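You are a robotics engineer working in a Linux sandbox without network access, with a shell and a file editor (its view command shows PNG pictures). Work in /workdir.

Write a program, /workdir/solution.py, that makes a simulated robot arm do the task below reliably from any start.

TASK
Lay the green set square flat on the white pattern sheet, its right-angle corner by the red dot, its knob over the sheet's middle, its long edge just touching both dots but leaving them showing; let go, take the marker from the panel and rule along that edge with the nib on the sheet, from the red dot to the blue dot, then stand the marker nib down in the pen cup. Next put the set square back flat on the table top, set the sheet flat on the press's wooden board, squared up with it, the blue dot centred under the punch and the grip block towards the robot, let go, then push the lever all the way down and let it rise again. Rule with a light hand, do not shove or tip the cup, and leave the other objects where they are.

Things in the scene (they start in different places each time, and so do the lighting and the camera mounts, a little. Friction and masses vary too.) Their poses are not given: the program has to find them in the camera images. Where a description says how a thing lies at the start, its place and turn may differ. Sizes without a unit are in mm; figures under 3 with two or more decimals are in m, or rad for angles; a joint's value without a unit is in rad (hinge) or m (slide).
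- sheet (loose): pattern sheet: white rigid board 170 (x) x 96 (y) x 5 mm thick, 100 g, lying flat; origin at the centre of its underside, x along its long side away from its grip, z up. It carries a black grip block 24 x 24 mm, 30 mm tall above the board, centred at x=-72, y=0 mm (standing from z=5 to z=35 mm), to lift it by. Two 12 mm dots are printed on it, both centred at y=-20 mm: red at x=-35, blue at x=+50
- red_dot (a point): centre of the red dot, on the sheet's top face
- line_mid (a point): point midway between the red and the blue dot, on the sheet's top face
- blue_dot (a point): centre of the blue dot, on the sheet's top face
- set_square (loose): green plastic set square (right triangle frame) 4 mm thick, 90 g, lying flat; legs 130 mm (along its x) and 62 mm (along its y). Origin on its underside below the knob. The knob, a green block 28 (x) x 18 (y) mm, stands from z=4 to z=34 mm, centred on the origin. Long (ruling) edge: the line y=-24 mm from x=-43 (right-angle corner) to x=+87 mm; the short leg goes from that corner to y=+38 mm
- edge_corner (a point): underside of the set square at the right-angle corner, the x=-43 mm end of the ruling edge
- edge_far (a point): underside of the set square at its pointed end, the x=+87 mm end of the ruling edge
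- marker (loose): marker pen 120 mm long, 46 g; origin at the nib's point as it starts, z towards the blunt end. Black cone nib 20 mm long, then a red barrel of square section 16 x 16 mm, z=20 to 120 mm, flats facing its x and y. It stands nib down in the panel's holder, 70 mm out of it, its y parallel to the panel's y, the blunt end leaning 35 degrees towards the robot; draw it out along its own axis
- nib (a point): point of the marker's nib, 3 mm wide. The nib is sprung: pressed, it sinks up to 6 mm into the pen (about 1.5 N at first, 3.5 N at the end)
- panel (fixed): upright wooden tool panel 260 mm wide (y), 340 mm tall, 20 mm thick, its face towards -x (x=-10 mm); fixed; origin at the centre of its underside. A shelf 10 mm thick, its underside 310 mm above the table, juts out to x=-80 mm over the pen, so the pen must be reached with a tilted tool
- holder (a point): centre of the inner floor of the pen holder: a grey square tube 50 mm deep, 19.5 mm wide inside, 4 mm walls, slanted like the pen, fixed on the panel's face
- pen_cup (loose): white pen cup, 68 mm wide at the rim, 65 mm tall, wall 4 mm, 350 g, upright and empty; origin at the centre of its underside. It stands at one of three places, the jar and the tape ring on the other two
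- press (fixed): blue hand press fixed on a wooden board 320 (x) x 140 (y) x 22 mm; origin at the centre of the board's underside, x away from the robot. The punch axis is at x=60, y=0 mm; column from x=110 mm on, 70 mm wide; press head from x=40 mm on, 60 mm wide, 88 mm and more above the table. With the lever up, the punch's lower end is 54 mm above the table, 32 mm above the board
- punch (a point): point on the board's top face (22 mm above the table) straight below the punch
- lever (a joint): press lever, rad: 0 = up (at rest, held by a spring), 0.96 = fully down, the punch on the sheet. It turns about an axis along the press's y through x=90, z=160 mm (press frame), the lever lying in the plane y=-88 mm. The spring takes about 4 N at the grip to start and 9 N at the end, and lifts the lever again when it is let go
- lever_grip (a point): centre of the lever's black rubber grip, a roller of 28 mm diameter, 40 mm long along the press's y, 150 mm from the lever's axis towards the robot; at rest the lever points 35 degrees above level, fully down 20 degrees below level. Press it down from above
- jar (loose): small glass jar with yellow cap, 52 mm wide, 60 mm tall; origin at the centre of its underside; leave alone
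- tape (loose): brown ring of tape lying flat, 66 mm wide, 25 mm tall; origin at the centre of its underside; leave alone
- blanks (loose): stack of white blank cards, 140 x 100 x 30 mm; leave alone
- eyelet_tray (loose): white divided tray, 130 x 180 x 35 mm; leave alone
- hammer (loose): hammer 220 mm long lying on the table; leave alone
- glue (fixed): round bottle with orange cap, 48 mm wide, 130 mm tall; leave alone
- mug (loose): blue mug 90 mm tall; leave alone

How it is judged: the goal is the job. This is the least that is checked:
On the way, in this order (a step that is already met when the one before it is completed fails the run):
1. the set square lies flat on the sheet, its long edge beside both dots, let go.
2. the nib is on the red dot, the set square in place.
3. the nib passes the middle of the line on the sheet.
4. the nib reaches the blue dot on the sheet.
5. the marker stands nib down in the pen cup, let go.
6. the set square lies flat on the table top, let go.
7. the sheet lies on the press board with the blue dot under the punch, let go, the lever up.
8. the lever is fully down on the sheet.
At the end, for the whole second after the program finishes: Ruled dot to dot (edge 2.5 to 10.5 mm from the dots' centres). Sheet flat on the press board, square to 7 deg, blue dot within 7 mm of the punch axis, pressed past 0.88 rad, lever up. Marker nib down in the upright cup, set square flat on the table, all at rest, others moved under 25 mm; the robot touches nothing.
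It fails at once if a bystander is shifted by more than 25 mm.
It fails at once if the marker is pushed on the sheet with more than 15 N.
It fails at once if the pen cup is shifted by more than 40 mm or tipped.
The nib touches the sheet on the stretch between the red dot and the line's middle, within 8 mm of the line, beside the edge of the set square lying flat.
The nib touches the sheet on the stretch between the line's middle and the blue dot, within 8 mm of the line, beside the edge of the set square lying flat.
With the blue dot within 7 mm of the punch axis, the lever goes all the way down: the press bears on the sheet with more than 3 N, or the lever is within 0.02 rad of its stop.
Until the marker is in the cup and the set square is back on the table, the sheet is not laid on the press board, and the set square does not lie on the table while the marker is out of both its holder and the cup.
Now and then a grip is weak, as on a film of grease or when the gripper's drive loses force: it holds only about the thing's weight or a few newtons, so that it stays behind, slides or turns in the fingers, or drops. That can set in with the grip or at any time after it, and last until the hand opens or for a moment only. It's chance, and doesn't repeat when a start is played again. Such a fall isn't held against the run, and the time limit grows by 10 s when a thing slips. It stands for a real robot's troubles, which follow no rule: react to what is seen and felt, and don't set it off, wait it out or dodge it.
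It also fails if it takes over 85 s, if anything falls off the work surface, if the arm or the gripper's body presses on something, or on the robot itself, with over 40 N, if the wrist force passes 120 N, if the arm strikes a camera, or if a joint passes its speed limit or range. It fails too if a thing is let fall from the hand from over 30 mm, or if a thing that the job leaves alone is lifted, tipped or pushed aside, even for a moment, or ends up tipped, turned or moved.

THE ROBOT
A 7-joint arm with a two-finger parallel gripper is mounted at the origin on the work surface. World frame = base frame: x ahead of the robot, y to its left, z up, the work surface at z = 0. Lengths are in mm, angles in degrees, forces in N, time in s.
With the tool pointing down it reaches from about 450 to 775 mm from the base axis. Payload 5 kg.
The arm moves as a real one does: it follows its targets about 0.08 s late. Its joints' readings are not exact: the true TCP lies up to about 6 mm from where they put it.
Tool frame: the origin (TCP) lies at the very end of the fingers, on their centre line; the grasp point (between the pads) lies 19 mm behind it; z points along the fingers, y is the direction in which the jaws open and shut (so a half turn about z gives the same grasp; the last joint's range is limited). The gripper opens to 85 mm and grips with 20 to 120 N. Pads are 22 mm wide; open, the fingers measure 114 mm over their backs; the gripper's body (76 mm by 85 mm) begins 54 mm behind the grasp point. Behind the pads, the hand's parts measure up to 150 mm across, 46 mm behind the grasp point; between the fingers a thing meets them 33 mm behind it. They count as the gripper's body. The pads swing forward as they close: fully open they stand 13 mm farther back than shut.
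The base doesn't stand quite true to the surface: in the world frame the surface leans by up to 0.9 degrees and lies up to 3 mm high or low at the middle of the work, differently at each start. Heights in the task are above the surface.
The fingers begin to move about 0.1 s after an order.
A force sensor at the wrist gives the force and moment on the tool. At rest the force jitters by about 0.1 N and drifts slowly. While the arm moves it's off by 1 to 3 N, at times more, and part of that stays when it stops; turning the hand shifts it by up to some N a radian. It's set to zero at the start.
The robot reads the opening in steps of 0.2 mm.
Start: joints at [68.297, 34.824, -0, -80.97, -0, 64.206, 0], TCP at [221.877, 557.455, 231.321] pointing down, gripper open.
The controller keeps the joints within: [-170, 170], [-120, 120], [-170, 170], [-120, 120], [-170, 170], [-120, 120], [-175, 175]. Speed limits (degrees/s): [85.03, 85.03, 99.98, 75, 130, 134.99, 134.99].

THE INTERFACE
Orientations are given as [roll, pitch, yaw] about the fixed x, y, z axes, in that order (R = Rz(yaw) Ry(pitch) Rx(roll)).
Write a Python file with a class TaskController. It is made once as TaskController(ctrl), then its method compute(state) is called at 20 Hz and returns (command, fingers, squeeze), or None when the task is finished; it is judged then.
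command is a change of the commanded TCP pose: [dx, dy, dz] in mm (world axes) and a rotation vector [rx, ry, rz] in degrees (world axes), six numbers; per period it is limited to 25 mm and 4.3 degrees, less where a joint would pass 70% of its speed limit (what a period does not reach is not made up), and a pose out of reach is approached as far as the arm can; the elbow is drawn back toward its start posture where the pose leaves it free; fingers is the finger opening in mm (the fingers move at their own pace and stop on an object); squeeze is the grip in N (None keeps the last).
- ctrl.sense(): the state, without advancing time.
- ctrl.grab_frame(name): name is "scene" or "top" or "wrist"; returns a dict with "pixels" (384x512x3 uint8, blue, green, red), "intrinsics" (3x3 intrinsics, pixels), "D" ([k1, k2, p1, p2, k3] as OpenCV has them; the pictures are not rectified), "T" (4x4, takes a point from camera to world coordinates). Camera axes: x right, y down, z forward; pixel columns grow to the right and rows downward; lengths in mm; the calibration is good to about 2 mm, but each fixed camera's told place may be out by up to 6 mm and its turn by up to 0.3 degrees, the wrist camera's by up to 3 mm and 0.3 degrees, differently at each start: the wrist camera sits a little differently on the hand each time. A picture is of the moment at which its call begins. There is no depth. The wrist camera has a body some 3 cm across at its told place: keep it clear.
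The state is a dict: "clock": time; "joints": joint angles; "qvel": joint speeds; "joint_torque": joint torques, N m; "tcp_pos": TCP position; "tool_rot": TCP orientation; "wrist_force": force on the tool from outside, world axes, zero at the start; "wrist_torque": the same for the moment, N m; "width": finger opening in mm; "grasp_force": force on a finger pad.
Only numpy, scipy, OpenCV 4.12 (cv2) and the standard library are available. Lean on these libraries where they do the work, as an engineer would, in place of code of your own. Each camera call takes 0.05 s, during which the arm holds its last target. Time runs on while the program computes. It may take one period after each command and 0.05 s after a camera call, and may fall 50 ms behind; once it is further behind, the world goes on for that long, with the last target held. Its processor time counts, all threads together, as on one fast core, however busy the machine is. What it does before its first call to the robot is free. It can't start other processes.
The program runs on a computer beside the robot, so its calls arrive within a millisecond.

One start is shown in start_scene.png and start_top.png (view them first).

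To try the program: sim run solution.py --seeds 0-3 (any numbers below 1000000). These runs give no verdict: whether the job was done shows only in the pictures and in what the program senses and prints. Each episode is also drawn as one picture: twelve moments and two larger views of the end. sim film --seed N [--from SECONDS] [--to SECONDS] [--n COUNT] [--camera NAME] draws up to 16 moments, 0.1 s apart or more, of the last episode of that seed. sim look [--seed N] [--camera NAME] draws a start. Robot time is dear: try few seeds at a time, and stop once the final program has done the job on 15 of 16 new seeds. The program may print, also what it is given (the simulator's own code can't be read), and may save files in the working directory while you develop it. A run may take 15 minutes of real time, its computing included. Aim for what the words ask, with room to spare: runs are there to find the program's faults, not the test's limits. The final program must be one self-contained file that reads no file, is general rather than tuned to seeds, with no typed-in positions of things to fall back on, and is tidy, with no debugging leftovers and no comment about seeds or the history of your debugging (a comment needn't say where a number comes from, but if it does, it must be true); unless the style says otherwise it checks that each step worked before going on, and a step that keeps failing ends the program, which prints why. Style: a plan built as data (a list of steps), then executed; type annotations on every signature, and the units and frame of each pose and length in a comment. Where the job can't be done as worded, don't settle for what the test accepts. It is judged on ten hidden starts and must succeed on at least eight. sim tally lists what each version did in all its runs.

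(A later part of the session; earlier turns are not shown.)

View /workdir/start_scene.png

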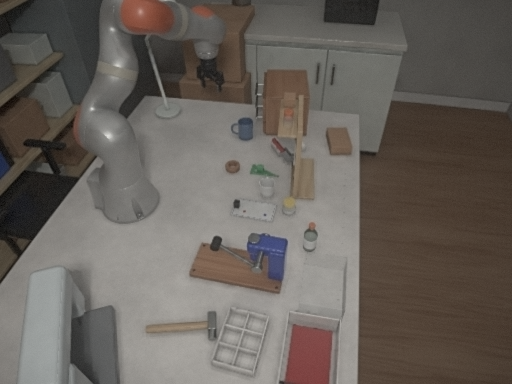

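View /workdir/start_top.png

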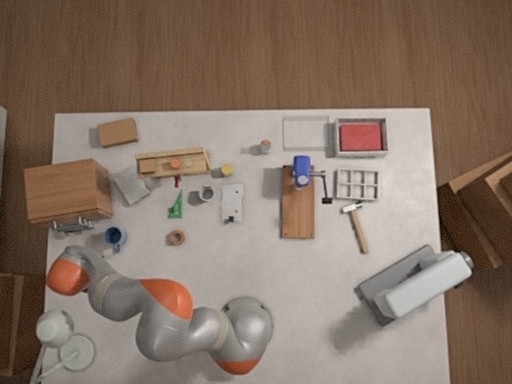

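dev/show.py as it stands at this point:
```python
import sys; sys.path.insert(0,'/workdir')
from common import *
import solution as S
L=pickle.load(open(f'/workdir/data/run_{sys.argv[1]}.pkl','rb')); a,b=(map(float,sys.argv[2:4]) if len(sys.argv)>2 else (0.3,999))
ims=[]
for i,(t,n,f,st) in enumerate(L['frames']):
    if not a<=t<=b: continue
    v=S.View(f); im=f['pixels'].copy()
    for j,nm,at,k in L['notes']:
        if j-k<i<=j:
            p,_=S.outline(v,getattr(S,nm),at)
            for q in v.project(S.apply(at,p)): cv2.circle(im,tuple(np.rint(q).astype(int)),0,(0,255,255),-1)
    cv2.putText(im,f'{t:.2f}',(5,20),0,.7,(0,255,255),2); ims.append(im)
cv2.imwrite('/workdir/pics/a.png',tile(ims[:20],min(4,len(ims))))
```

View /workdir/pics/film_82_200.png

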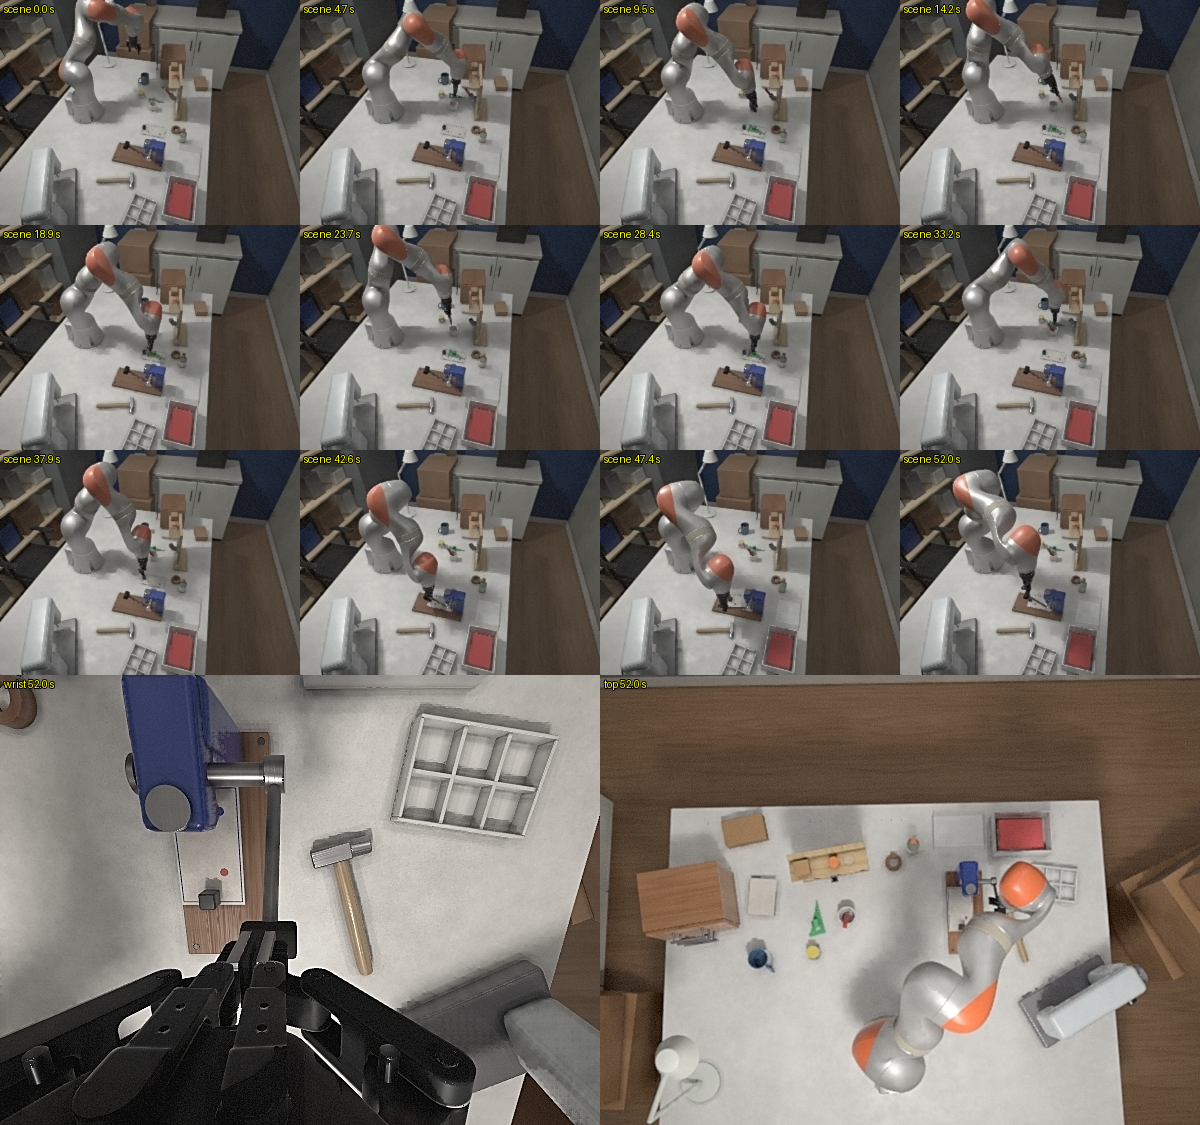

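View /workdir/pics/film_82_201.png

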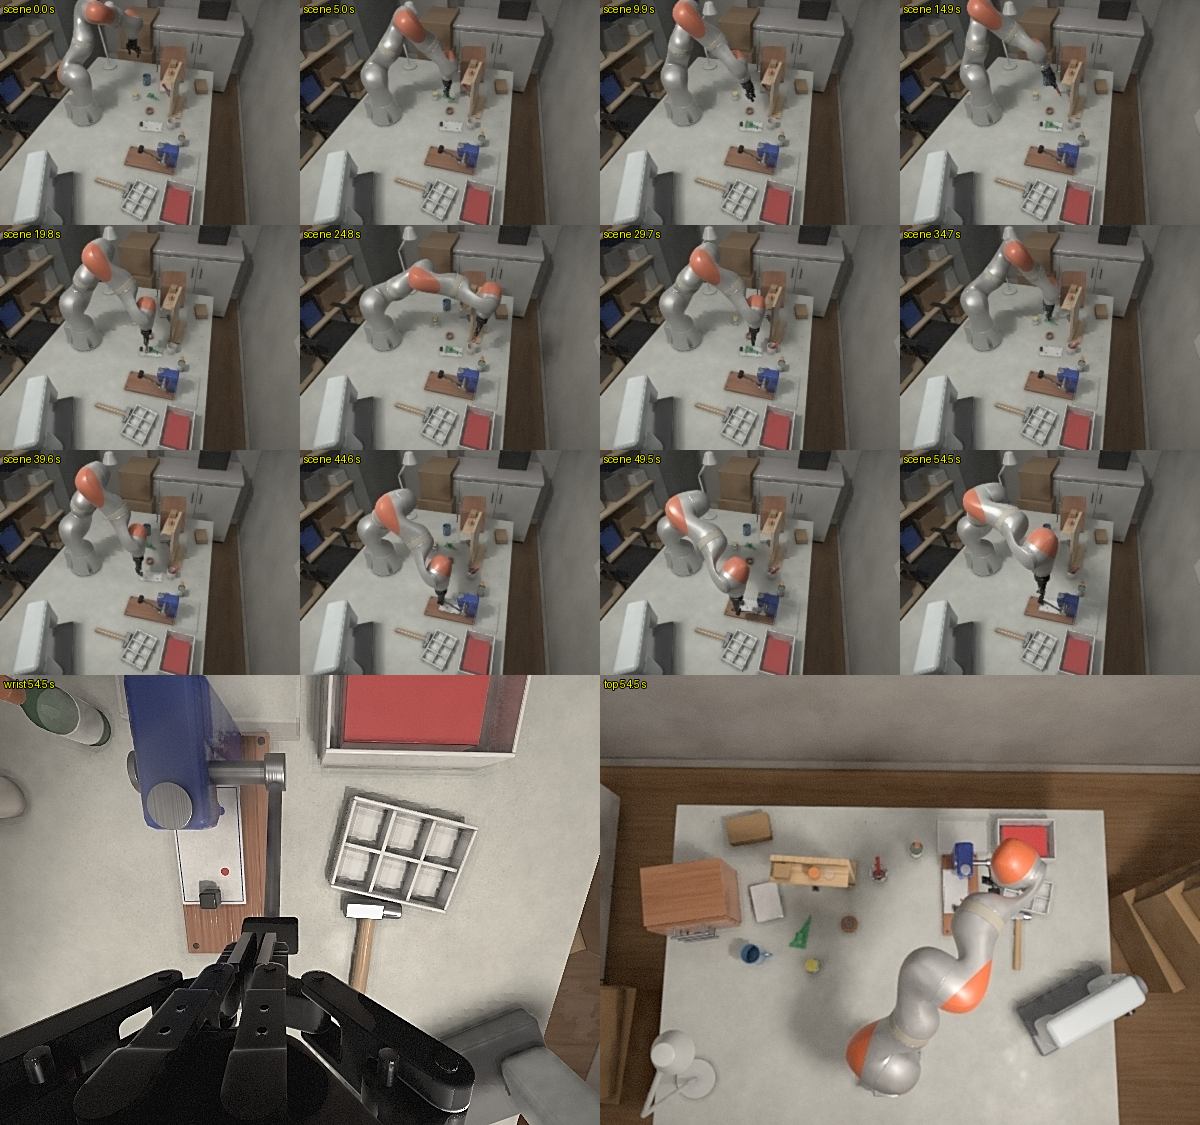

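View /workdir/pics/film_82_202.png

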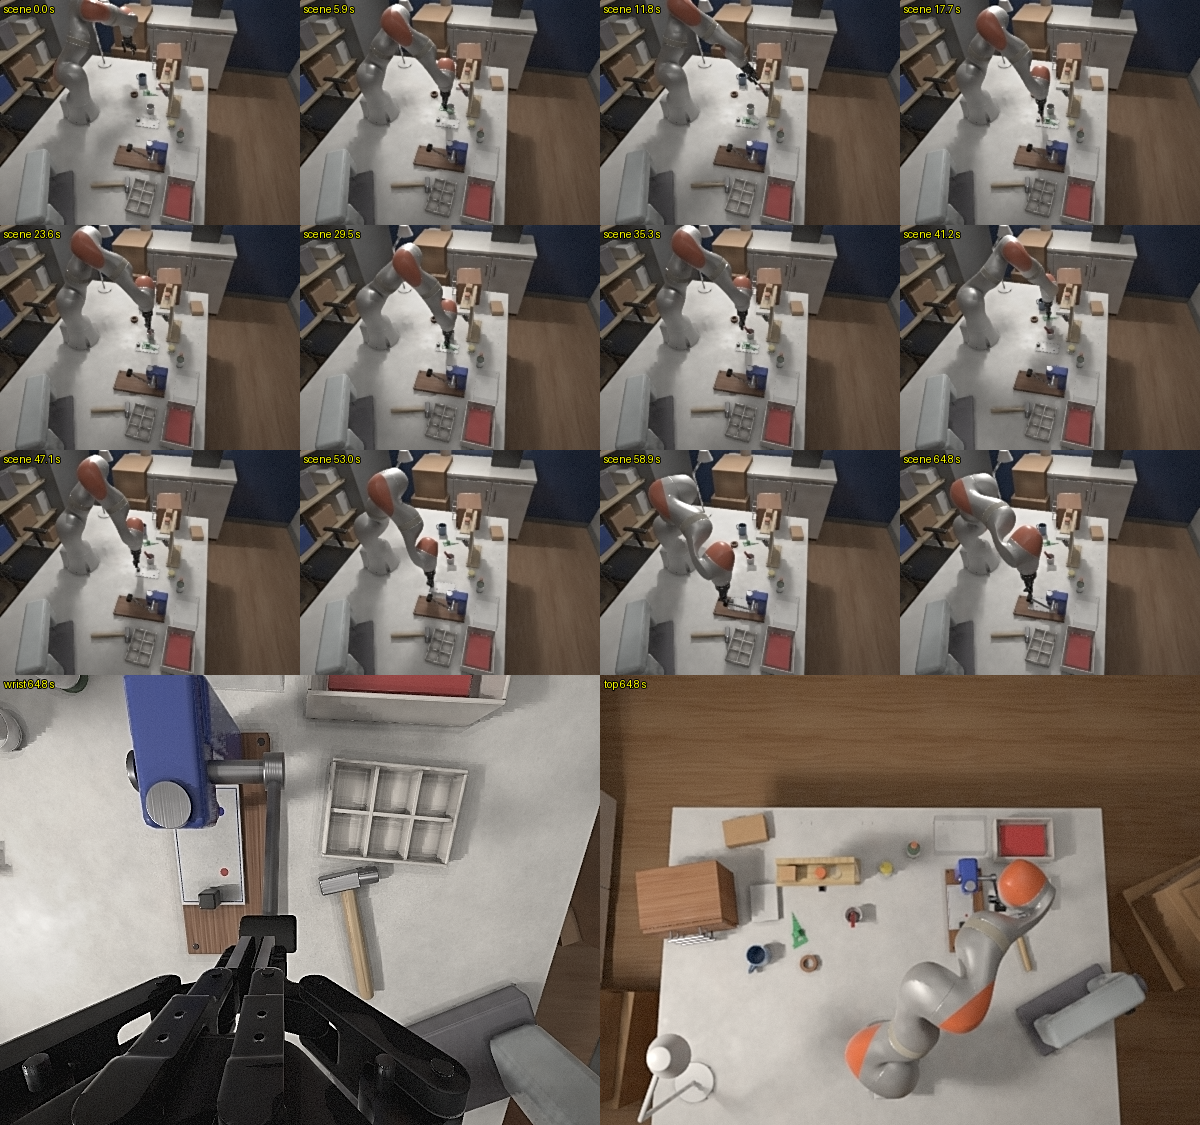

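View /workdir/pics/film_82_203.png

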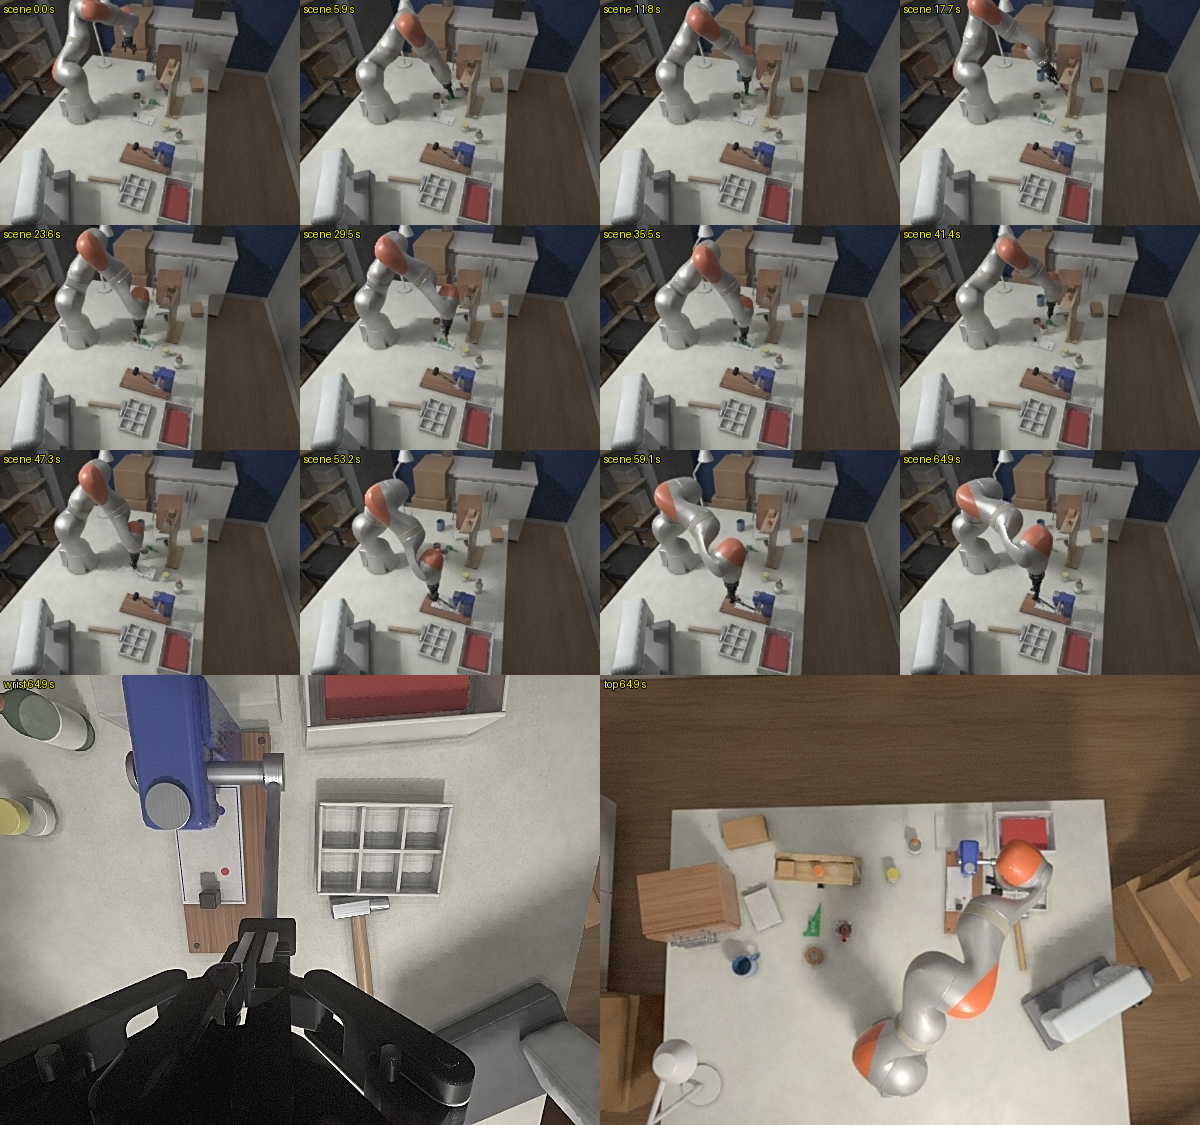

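```bash
cd /workdir; md5sum solution.py; sim run solution.py --seeds 204-207
```

```text
fd26bc1beb74c28bbcc32c9bc7ce42ca  solution.py
seed 204: ran (53.26 s, 0.31 s of it while the program computed)
  peaks (forces smoothed over 0.04 s; joint_speed as a share of its limit): {'wrist_N': 32.35, 'joint_speed': 0.65}
  printed:
    Done.
seed 205: ran (54.65 s, 0.3 s of it while the program computed)
  peaks (forces smoothed over 0.04 s; joint_speed as a share of its limit): {'wrist_N': 30.62, 'joint_speed': 0.57}
  printed:
    Done.
seed 206: ran (56.06 s, 0.26 s of it while the program computed)
  peaks (forces smoothed over 0.04 s; joint_speed as a share of its limit): {'wrist_N': 30.02, 'joint_speed': 0.66}
  printed:
    40.4 s, take the sheet: it slipped out of the fingers
    Done.
seed 207: ran (57.88 s, 0.28 s of it while the program computed)
  peaks (forces smoothed over 0.04 s; joint_speed as a share of its limit): {'wrist_N': 31.68, 'joint_speed': 0.65}
  printed:
    Done.
seed 204 drawn, picture: /workdir/pics/film_86_204.png
seed 205 drawn, picture: /workdir/pics/film_86_205.png
seed 206 drawn, picture: /workdir/pics/film_86_206.png
seed 207 drawn, picture: /workdir/pics/film_86_207.png
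4 run
```

```bash
cd /workdir; cat > dev/ends.py <<'E'
import cv2,sys,glob,numpy as np,os
r=[]
for s in sys.argv[1:]:
    im=cv2.imread(max(glob.glob(f'/workdir/pics/film_*_{s}.png'),key=os.path.getmtime))
    a=cv2.resize(im[50:225,90:230],(360,450),interpolation=cv2.INTER_CUBIC); b=cv2.resize(im[500:675,990:1130],(360,450),interpolation=cv2.INTER_CUBIC)
    x=np.hstack([a,b,im[675:]]); cv2.putText(x,s,(5,30),0,1,(0,255,255),2); r.append(x)
cv2.imwrite('/workdir/pics/a.png',np.vstack(r))
E
python3 dev/ends.py 204 205 206 207
```

View /workdir/pics/a.png

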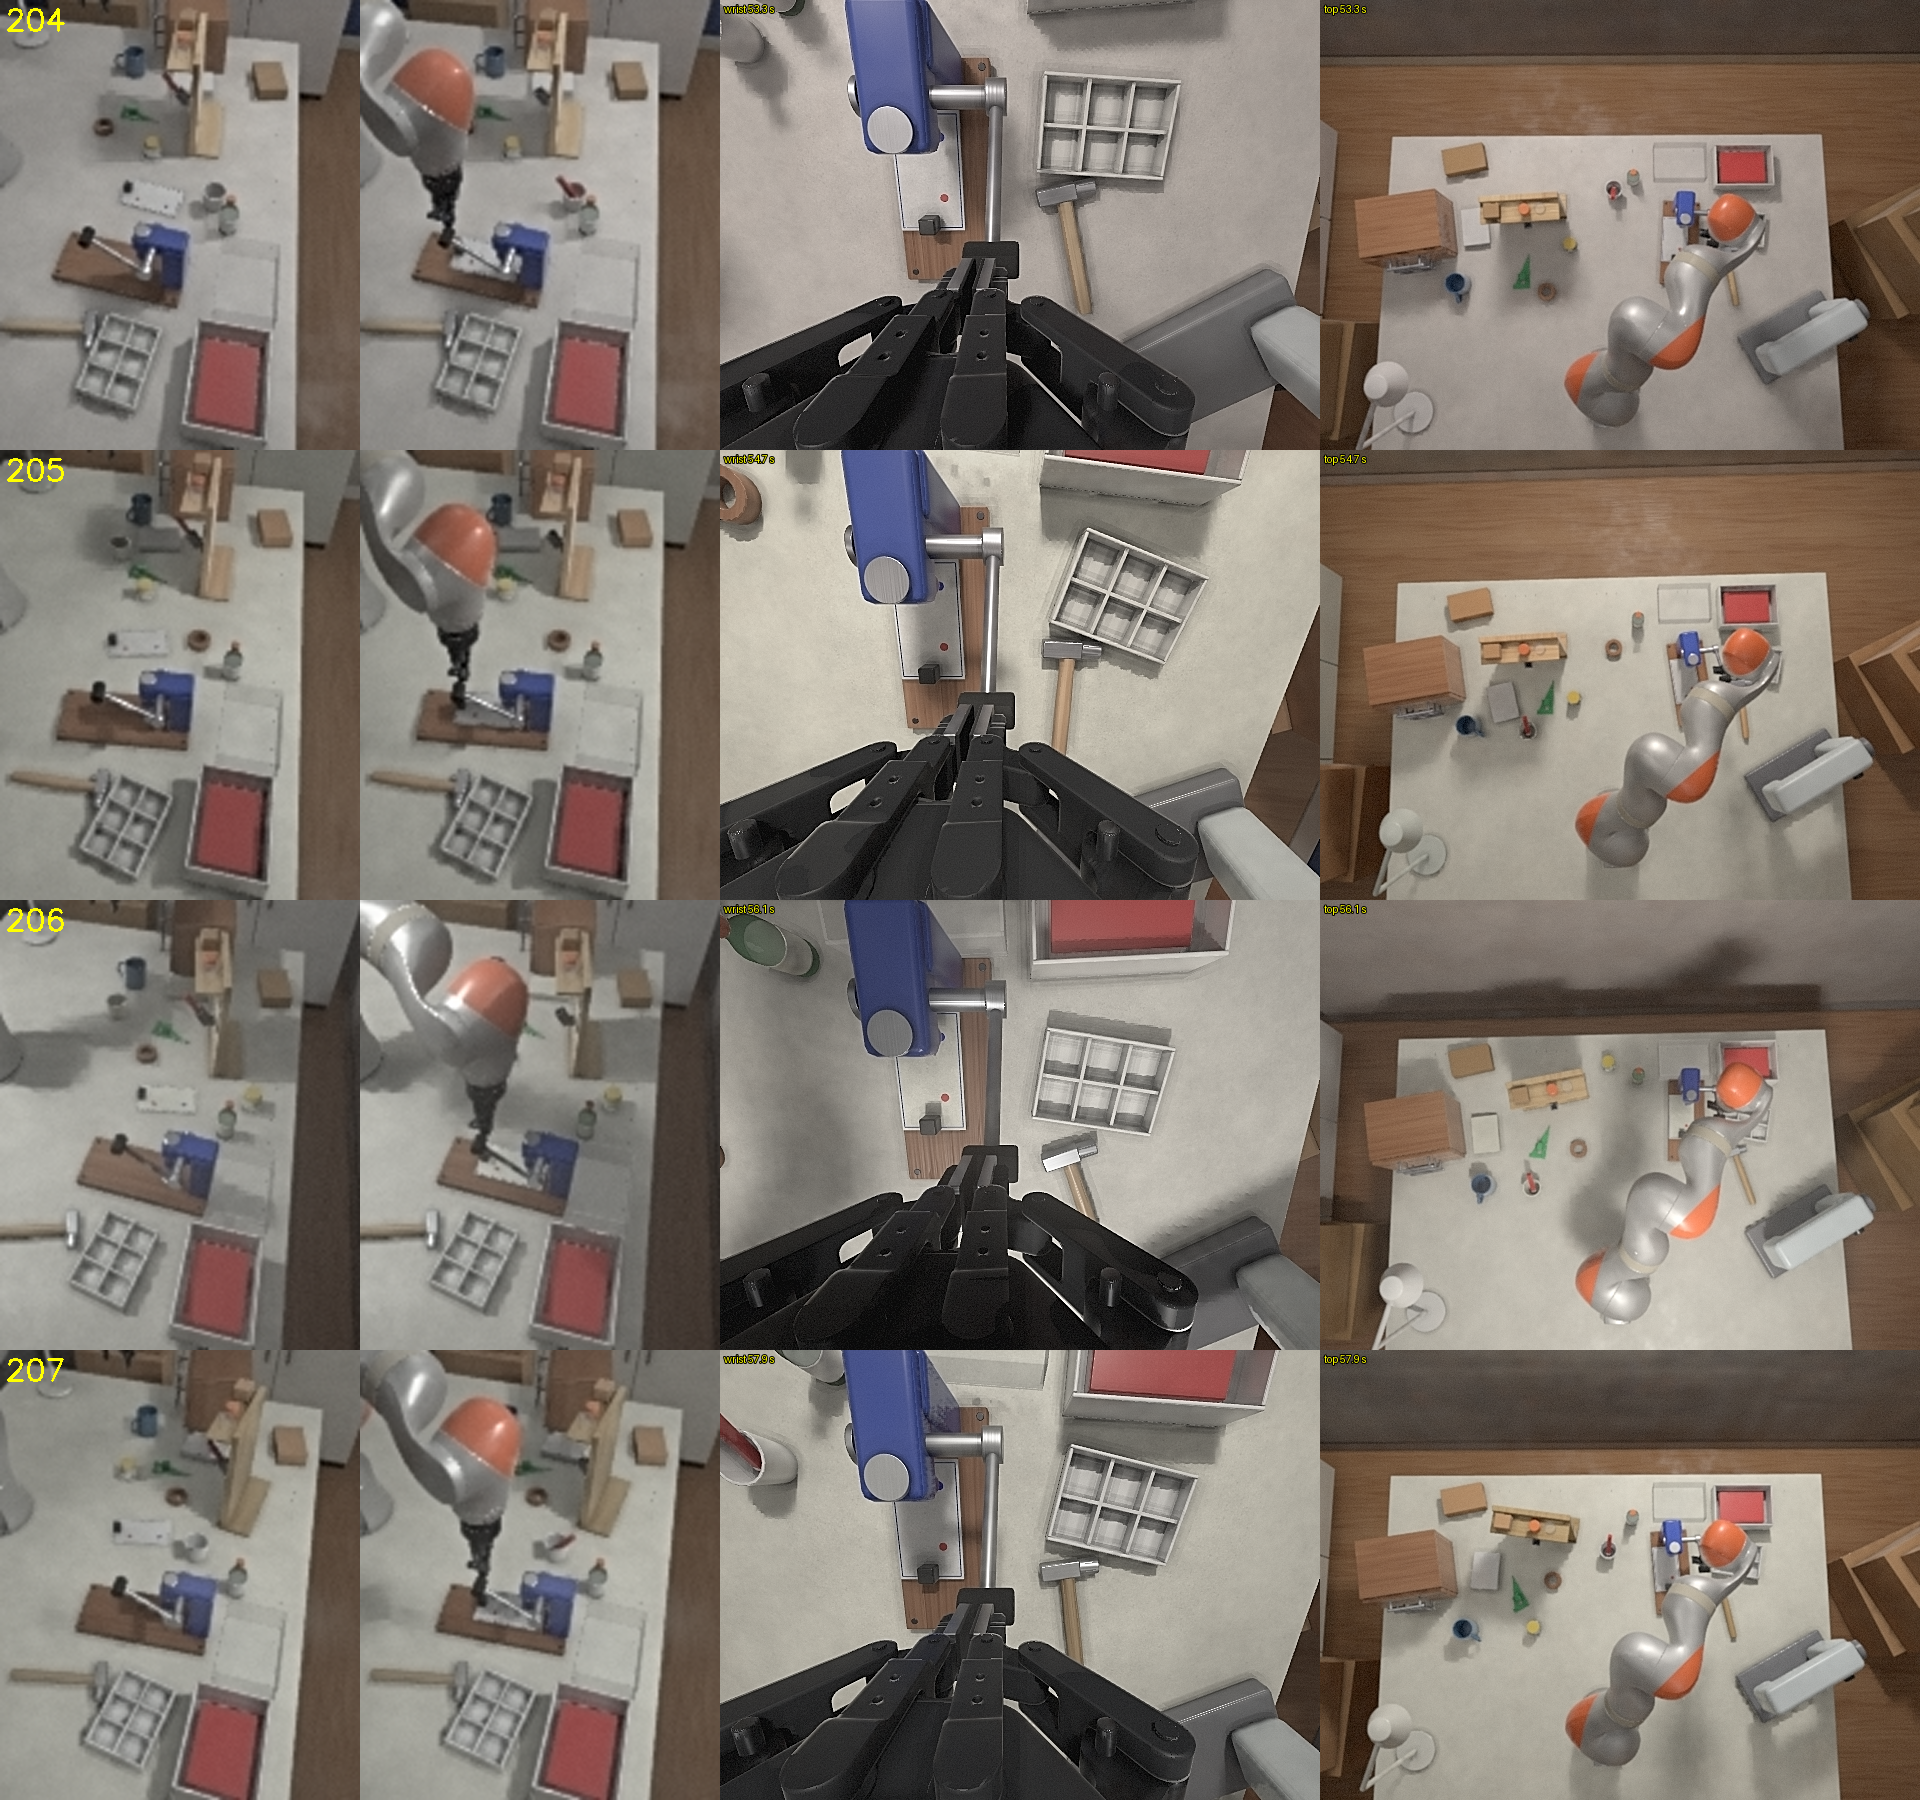

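```bash
cd /workdir; sim run solution.py --seeds 208-211; python3 dev/ends.py 208 209 210 211
```

View /workdir/pics/a.png

```text
seed 208: ran (52.75 s, 0.25 s of it while the program computed)
  peaks (forces smoothed over 0.04 s; joint_speed as a share of its limit): {'wrist_N': 26.97, 'joint_speed': 0.61}
  printed:
    Done.
seed 209: ran (60.01 s, 0.36 s of it while the program computed)
  peaks (forces smoothed over 0.04 s; joint_speed as a share of its limit): {'wrist_N': 28.6, 'joint_speed': 0.65}
  printed:
    Done.
seed 210: ran (54.49 s, 0.29 s of it while the program computed)
  peaks (forces smoothed over 0.04 s; joint_speed as a share of its limit): {'wrist_N': 27.72, 'joint_speed': 0.63}
  printed:
    Done.
seed 211: ran (58.82 s, 0.27 s of it while the program computed)
  peaks (forces smoothed over 0.04 s; joint_speed as a share of its limit): {'wrist_N': 52.68, 'joint_speed': 0.58}
  printed:
    41.4 s, lay the sheet on the press: the sheet has slid 2 mm and turned 8 degrees in the fingers
    Done.
seed 208 drawn, picture: /workdir/pics/film_90_208.png
seed 209 drawn, picture: /workdir/pics/film_90_209.png
seed 210 drawn, picture: /workdir/pics/film_90_210.png
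seed 211 drawn, picture: /workdir/pics/film_90_211.png
4 run
```

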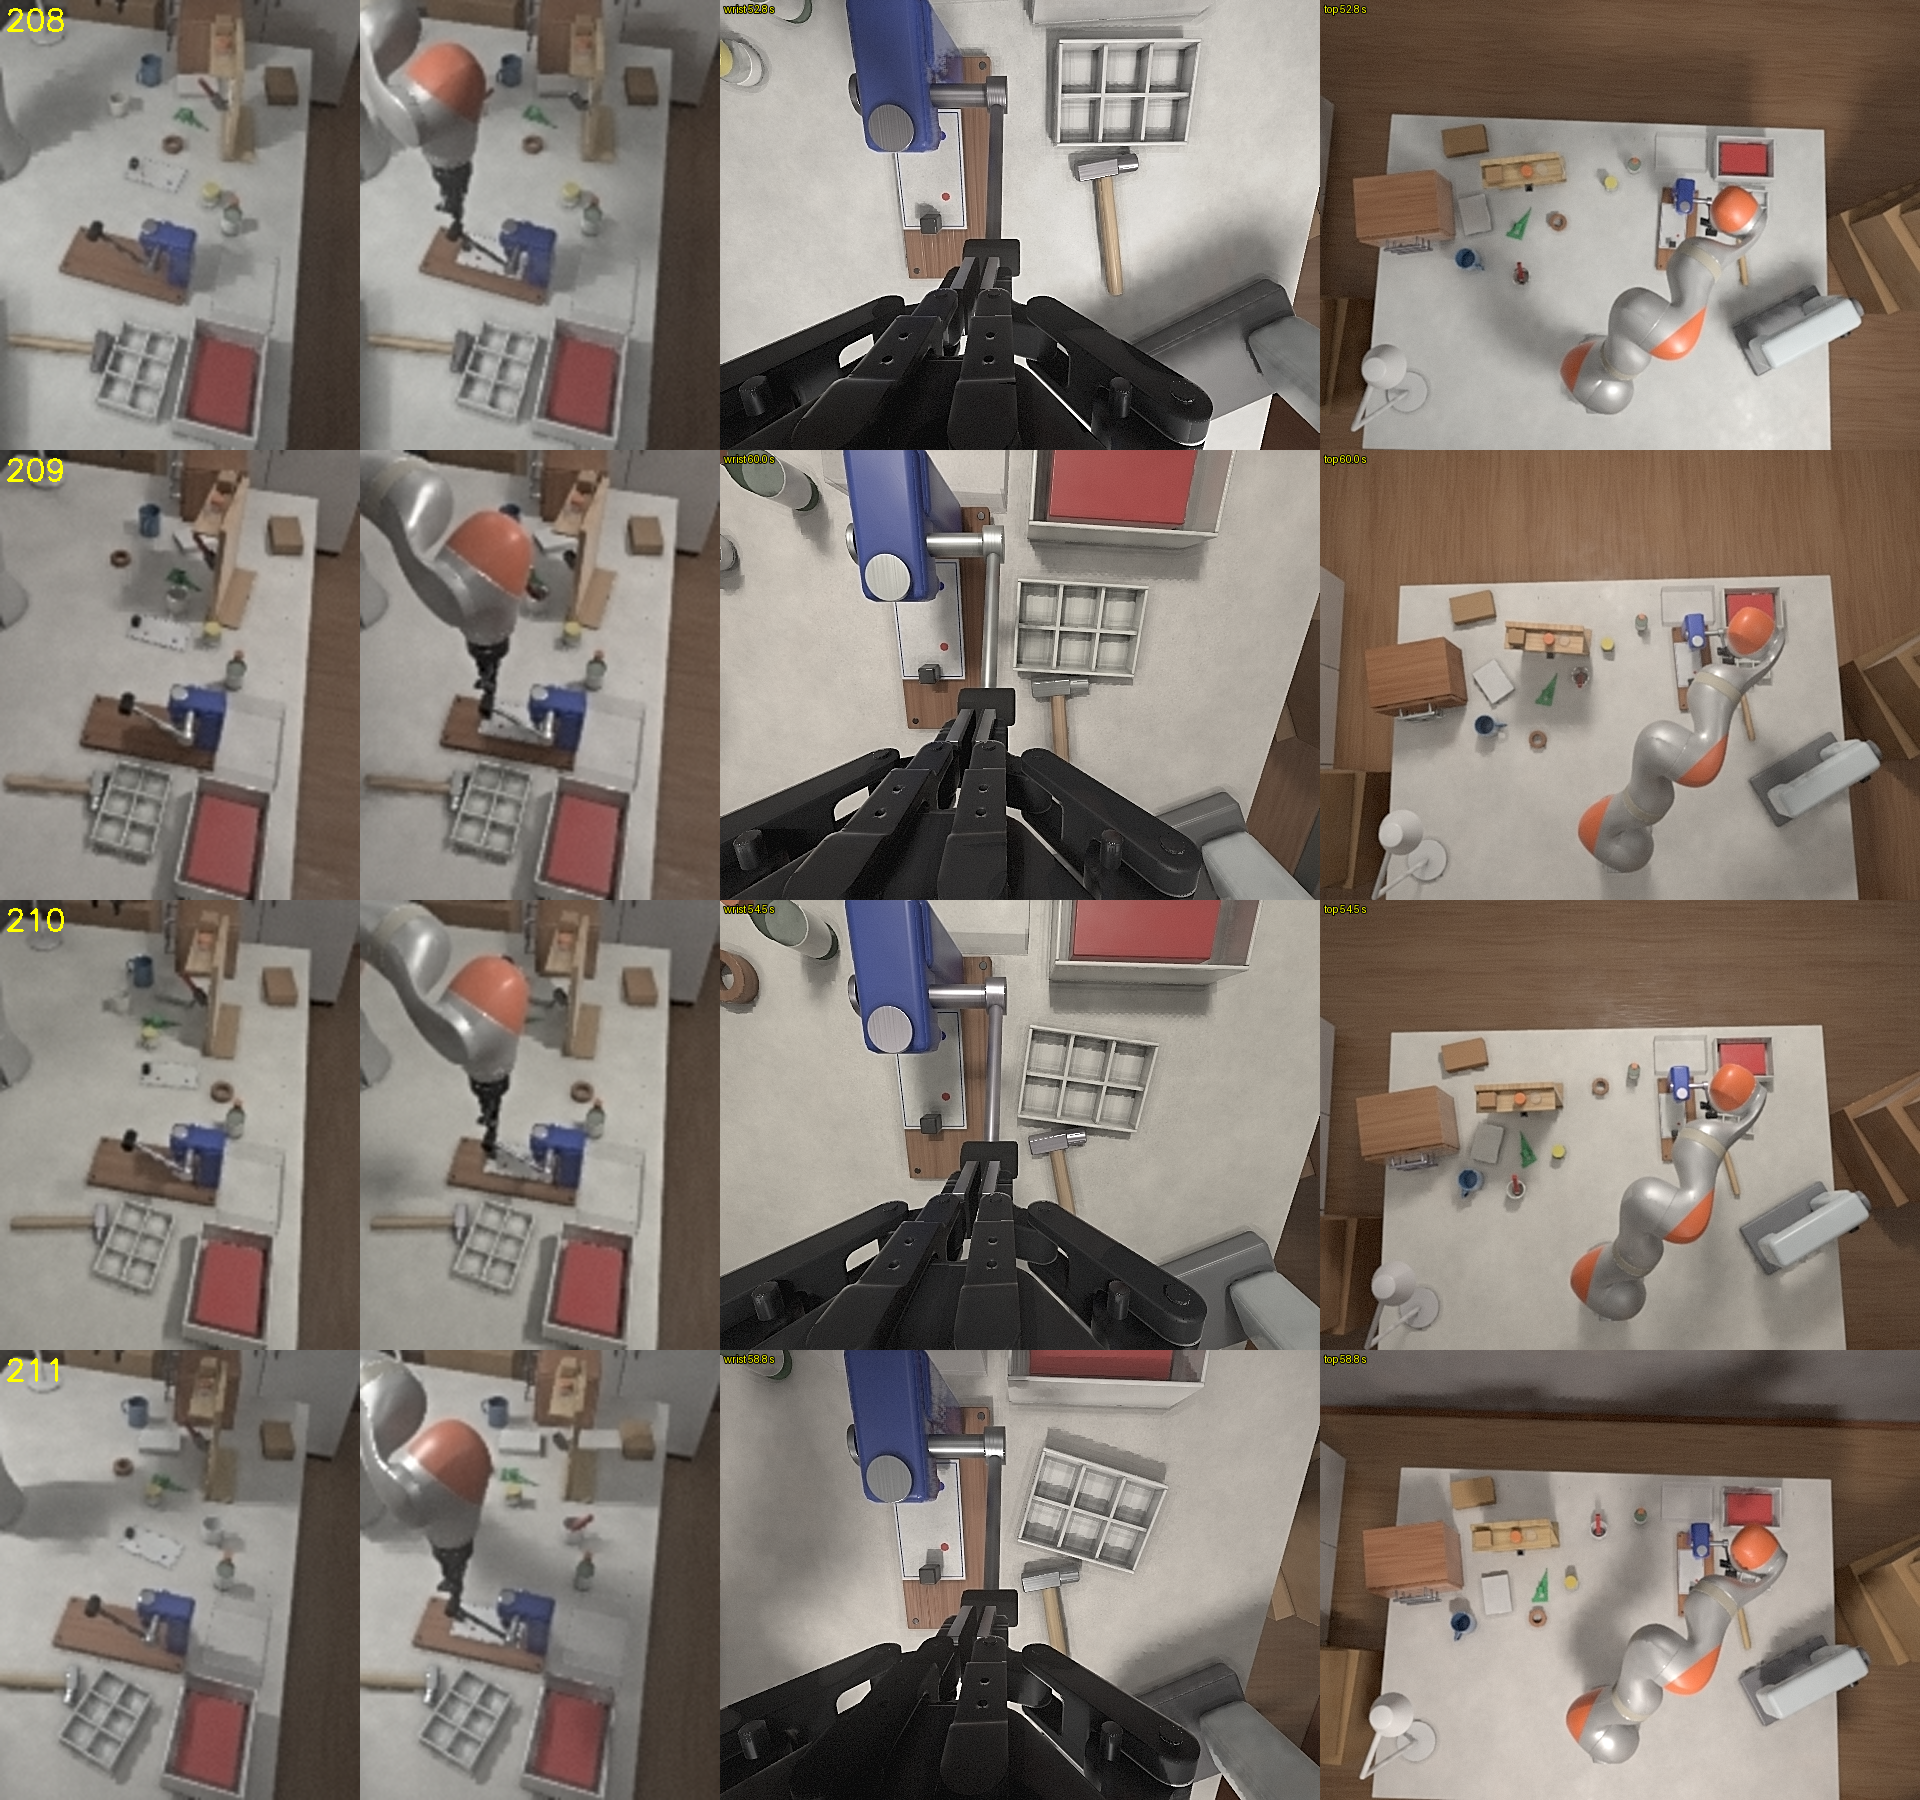

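```bash
cd /workdir; f=$(sim film --seed 211 --from 40.5 --to 45 --n 12 --camera wrist | grep -o '/workdir/[^ ]*png'); cp $f pics/b.png; sim run solution.py --seeds 212-215; python3 dev/ends.py 212 213 214 215
```

View /workdir/pics/b.png

View /workdir/pics/a.png

```text
seed 212: ran (54.63 s, 0.28 s of it while the program computed)
  peaks (forces smoothed over 0.04 s; joint_speed as a share of its limit): {'wrist_N': 28.94, 'joint_speed': 0.61}
  printed:
    Done.
seed 213: ran (53.28 s, 0.28 s of it while the program computed)
  peaks (forces smoothed over 0.04 s; joint_speed as a share of its limit): {'wrist_N': 29.33, 'joint_speed': 0.62}
  printed:
    Done.
seed 214: ran (54.38 s, 0.28 s of it while the program computed)
  peaks (forces smoothed over 0.04 s; joint_speed as a share of its limit): {'wrist_N': 29.8, 'joint_speed': 0.59}
  printed:
    Done.
seed 215: ran (60.15 s, 0.3 s of it while the program computed)
  peaks (forces smoothed over 0.04 s; joint_speed as a share of its limit): {'wrist_N': 29.0, 'joint_speed': 0.64}
  printed:
    Done.
seed 212 drawn, picture: /workdir/pics/film_94_212.png
seed 213 drawn, picture: /workdir/pics/film_94_213.png
seed 214 drawn, picture: /workdir/pics/film_94_214.png
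seed 215 drawn, picture: /workdir/pics/film_94_215.png
4 run
```

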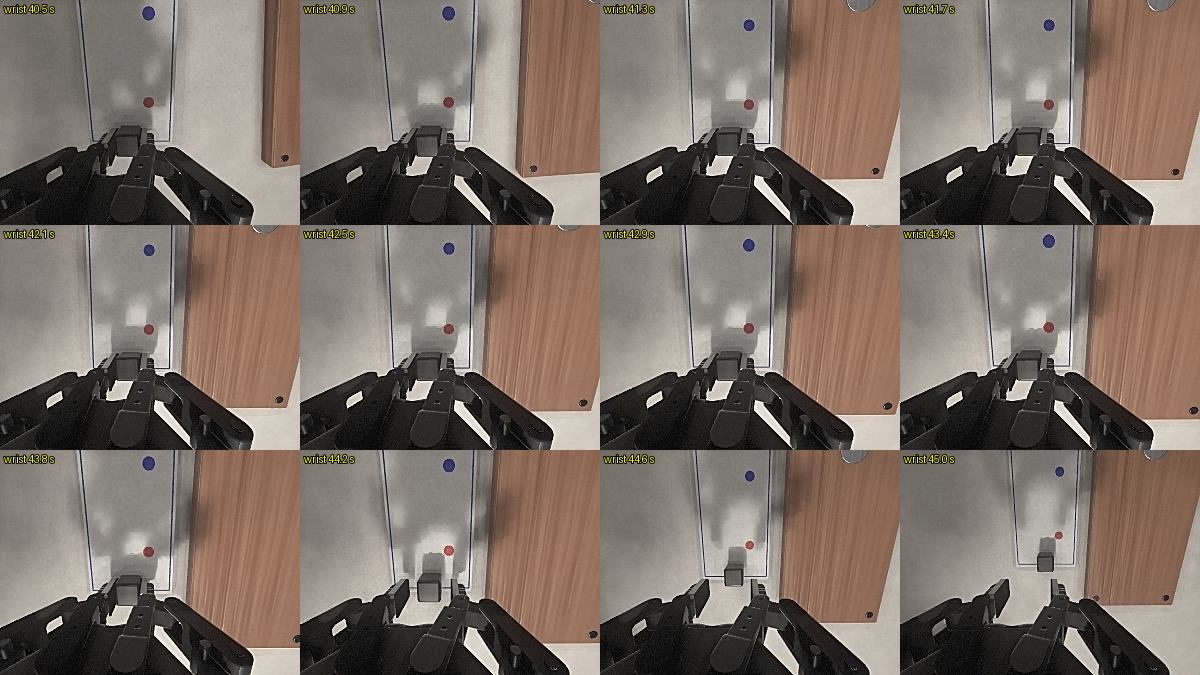

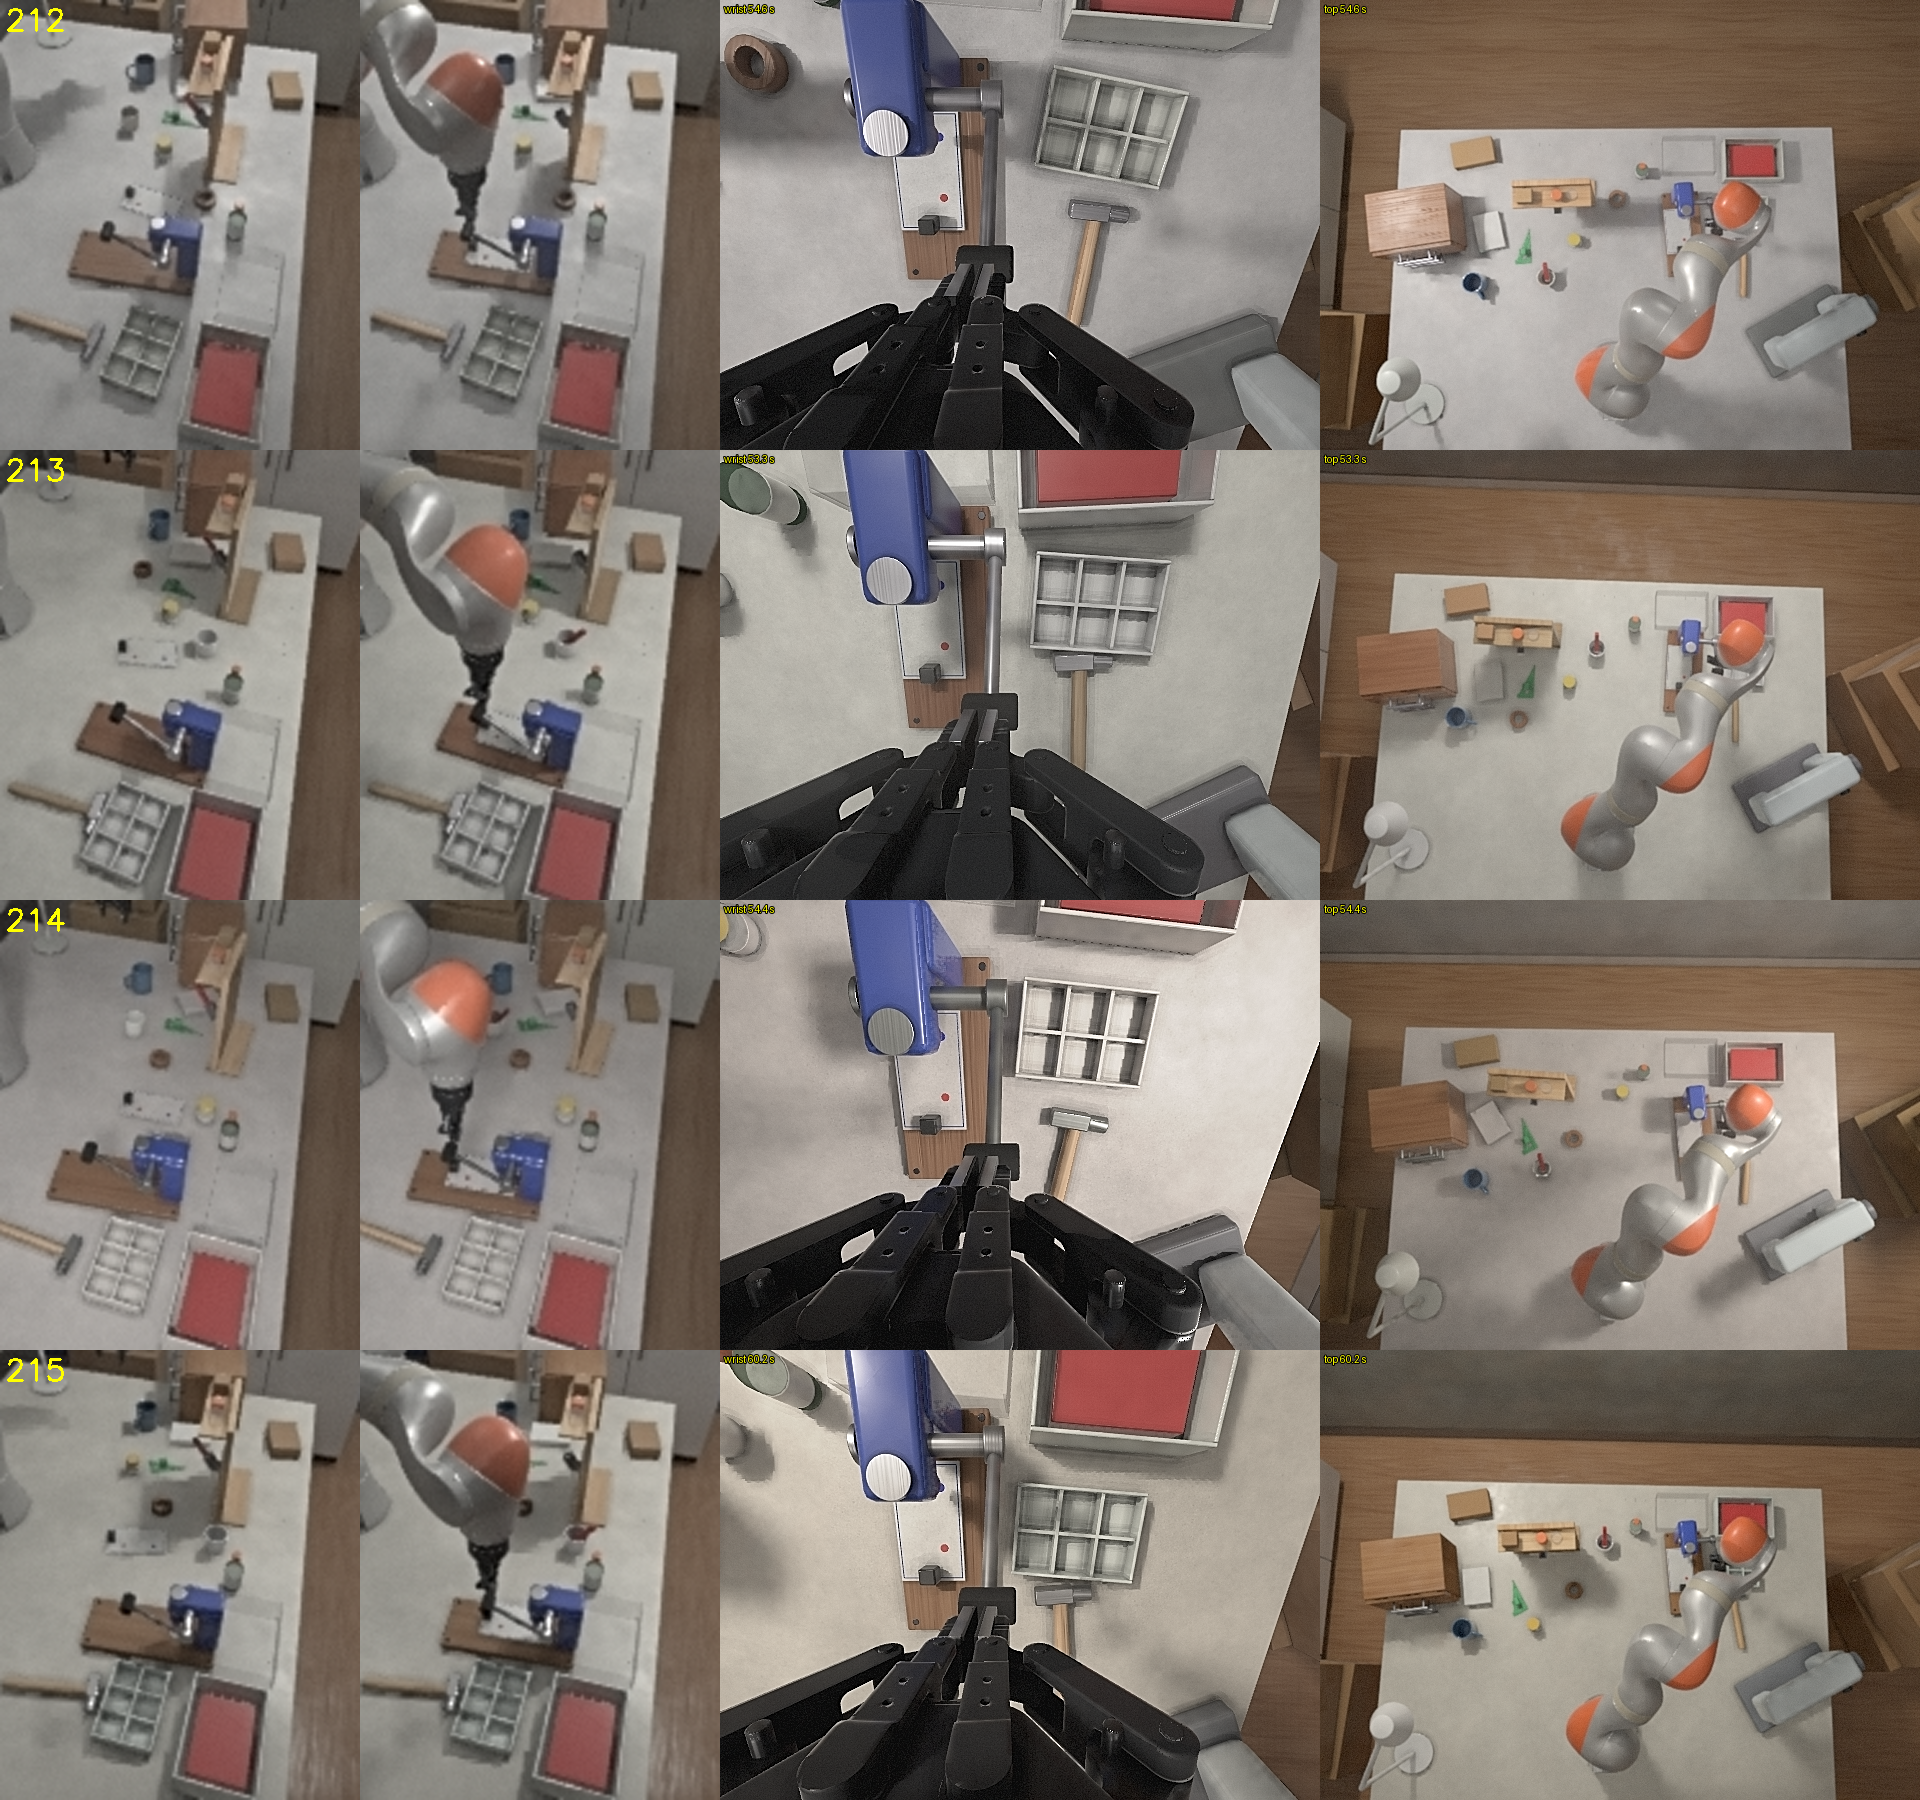

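```bash
cd /workdir; md5sum solution.py; wc -l solution.py; grep -nE 'open\(|pickle|print\(' solution.py; sim tally | tail -40
```

```text
fd26bc1beb74c28bbcc32c9bc7ce42ca  solution.py
1663 solution.py
777:    def open(self, opening: float) -> Action:
1022:        yield from self.arm.open(OPENING)
1641:            print(f"{job.arm.state['clock']:.1f} s, {step.name}: {fault}")
1643:                print(f"Giving up: '{step.name}' failed {MOST_FAULTS} times.")
1650:    print("Done.")
versions 1-10: 61 runs
version 11, dev/devsol.py: 1 runs, on seeds 3; peak wrist force 106 N, highest fall 39 mm, largest shift of a thing to be left alone 0 mm
version 12, dev/devsol.py: 1 runs, on seeds 20; peak wrist force 32 N, highest fall 137 mm, largest shift of a thing to be left alone 16 mm
version 13, dev/devsol.py: 1 runs, on seeds 3; peak wrist force 30 N, highest fall 36 mm, largest shift of a thing to be left alone 0 mm
version 14, dev/devsol.py: 1 runs, on seeds 4; peak wrist force 29 N, highest fall 19 mm, largest shift of a thing to be left alone 0 mm
version 15, dev/devsol.py: 1 runs, on seeds 5; peak wrist force 78 N, highest fall 104 mm, largest shift of a thing to be left alone 3 mm
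version 16, dev/devsol.py: 1 runs, on seeds 7; peak wrist force 29 N, highest fall 2 mm, largest shift of a thing to be left alone 0 mm
version 17, dev/devsol.py: 1 runs, on seeds 5; peak wrist force 31 N, highest fall 28 mm, largest shift of a thing to be left alone 0 mm
version 18, dev/devsol.py: 1 runs, on seeds 7; peak wrist force 71 N, highest fall 3 mm, largest shift of a thing to be left alone 0 mm
version 19, dev/devsol.py: 1 runs, on seeds 8; peak wrist force 6 N, highest fall 23 mm, largest shift of a thing to be left alone 2 mm
version 20, dev/devsol.py: 6 runs, on seeds 100-105; peak wrist force 48 N, highest fall 0 mm, largest shift of a thing to be left alone 0 mm
version 21, dev/devsol.py: 2 runs, on seeds 100,104; peak wrist force 32 N, highest fall 0 mm, largest shift of a thing to be left alone 0 mm
version 22, solution.py as it stands: 16 runs, on seeds 200-215; peak wrist force 53 N, highest fall 6 mm, largest shift of a thing to be left alone 0 mm
```

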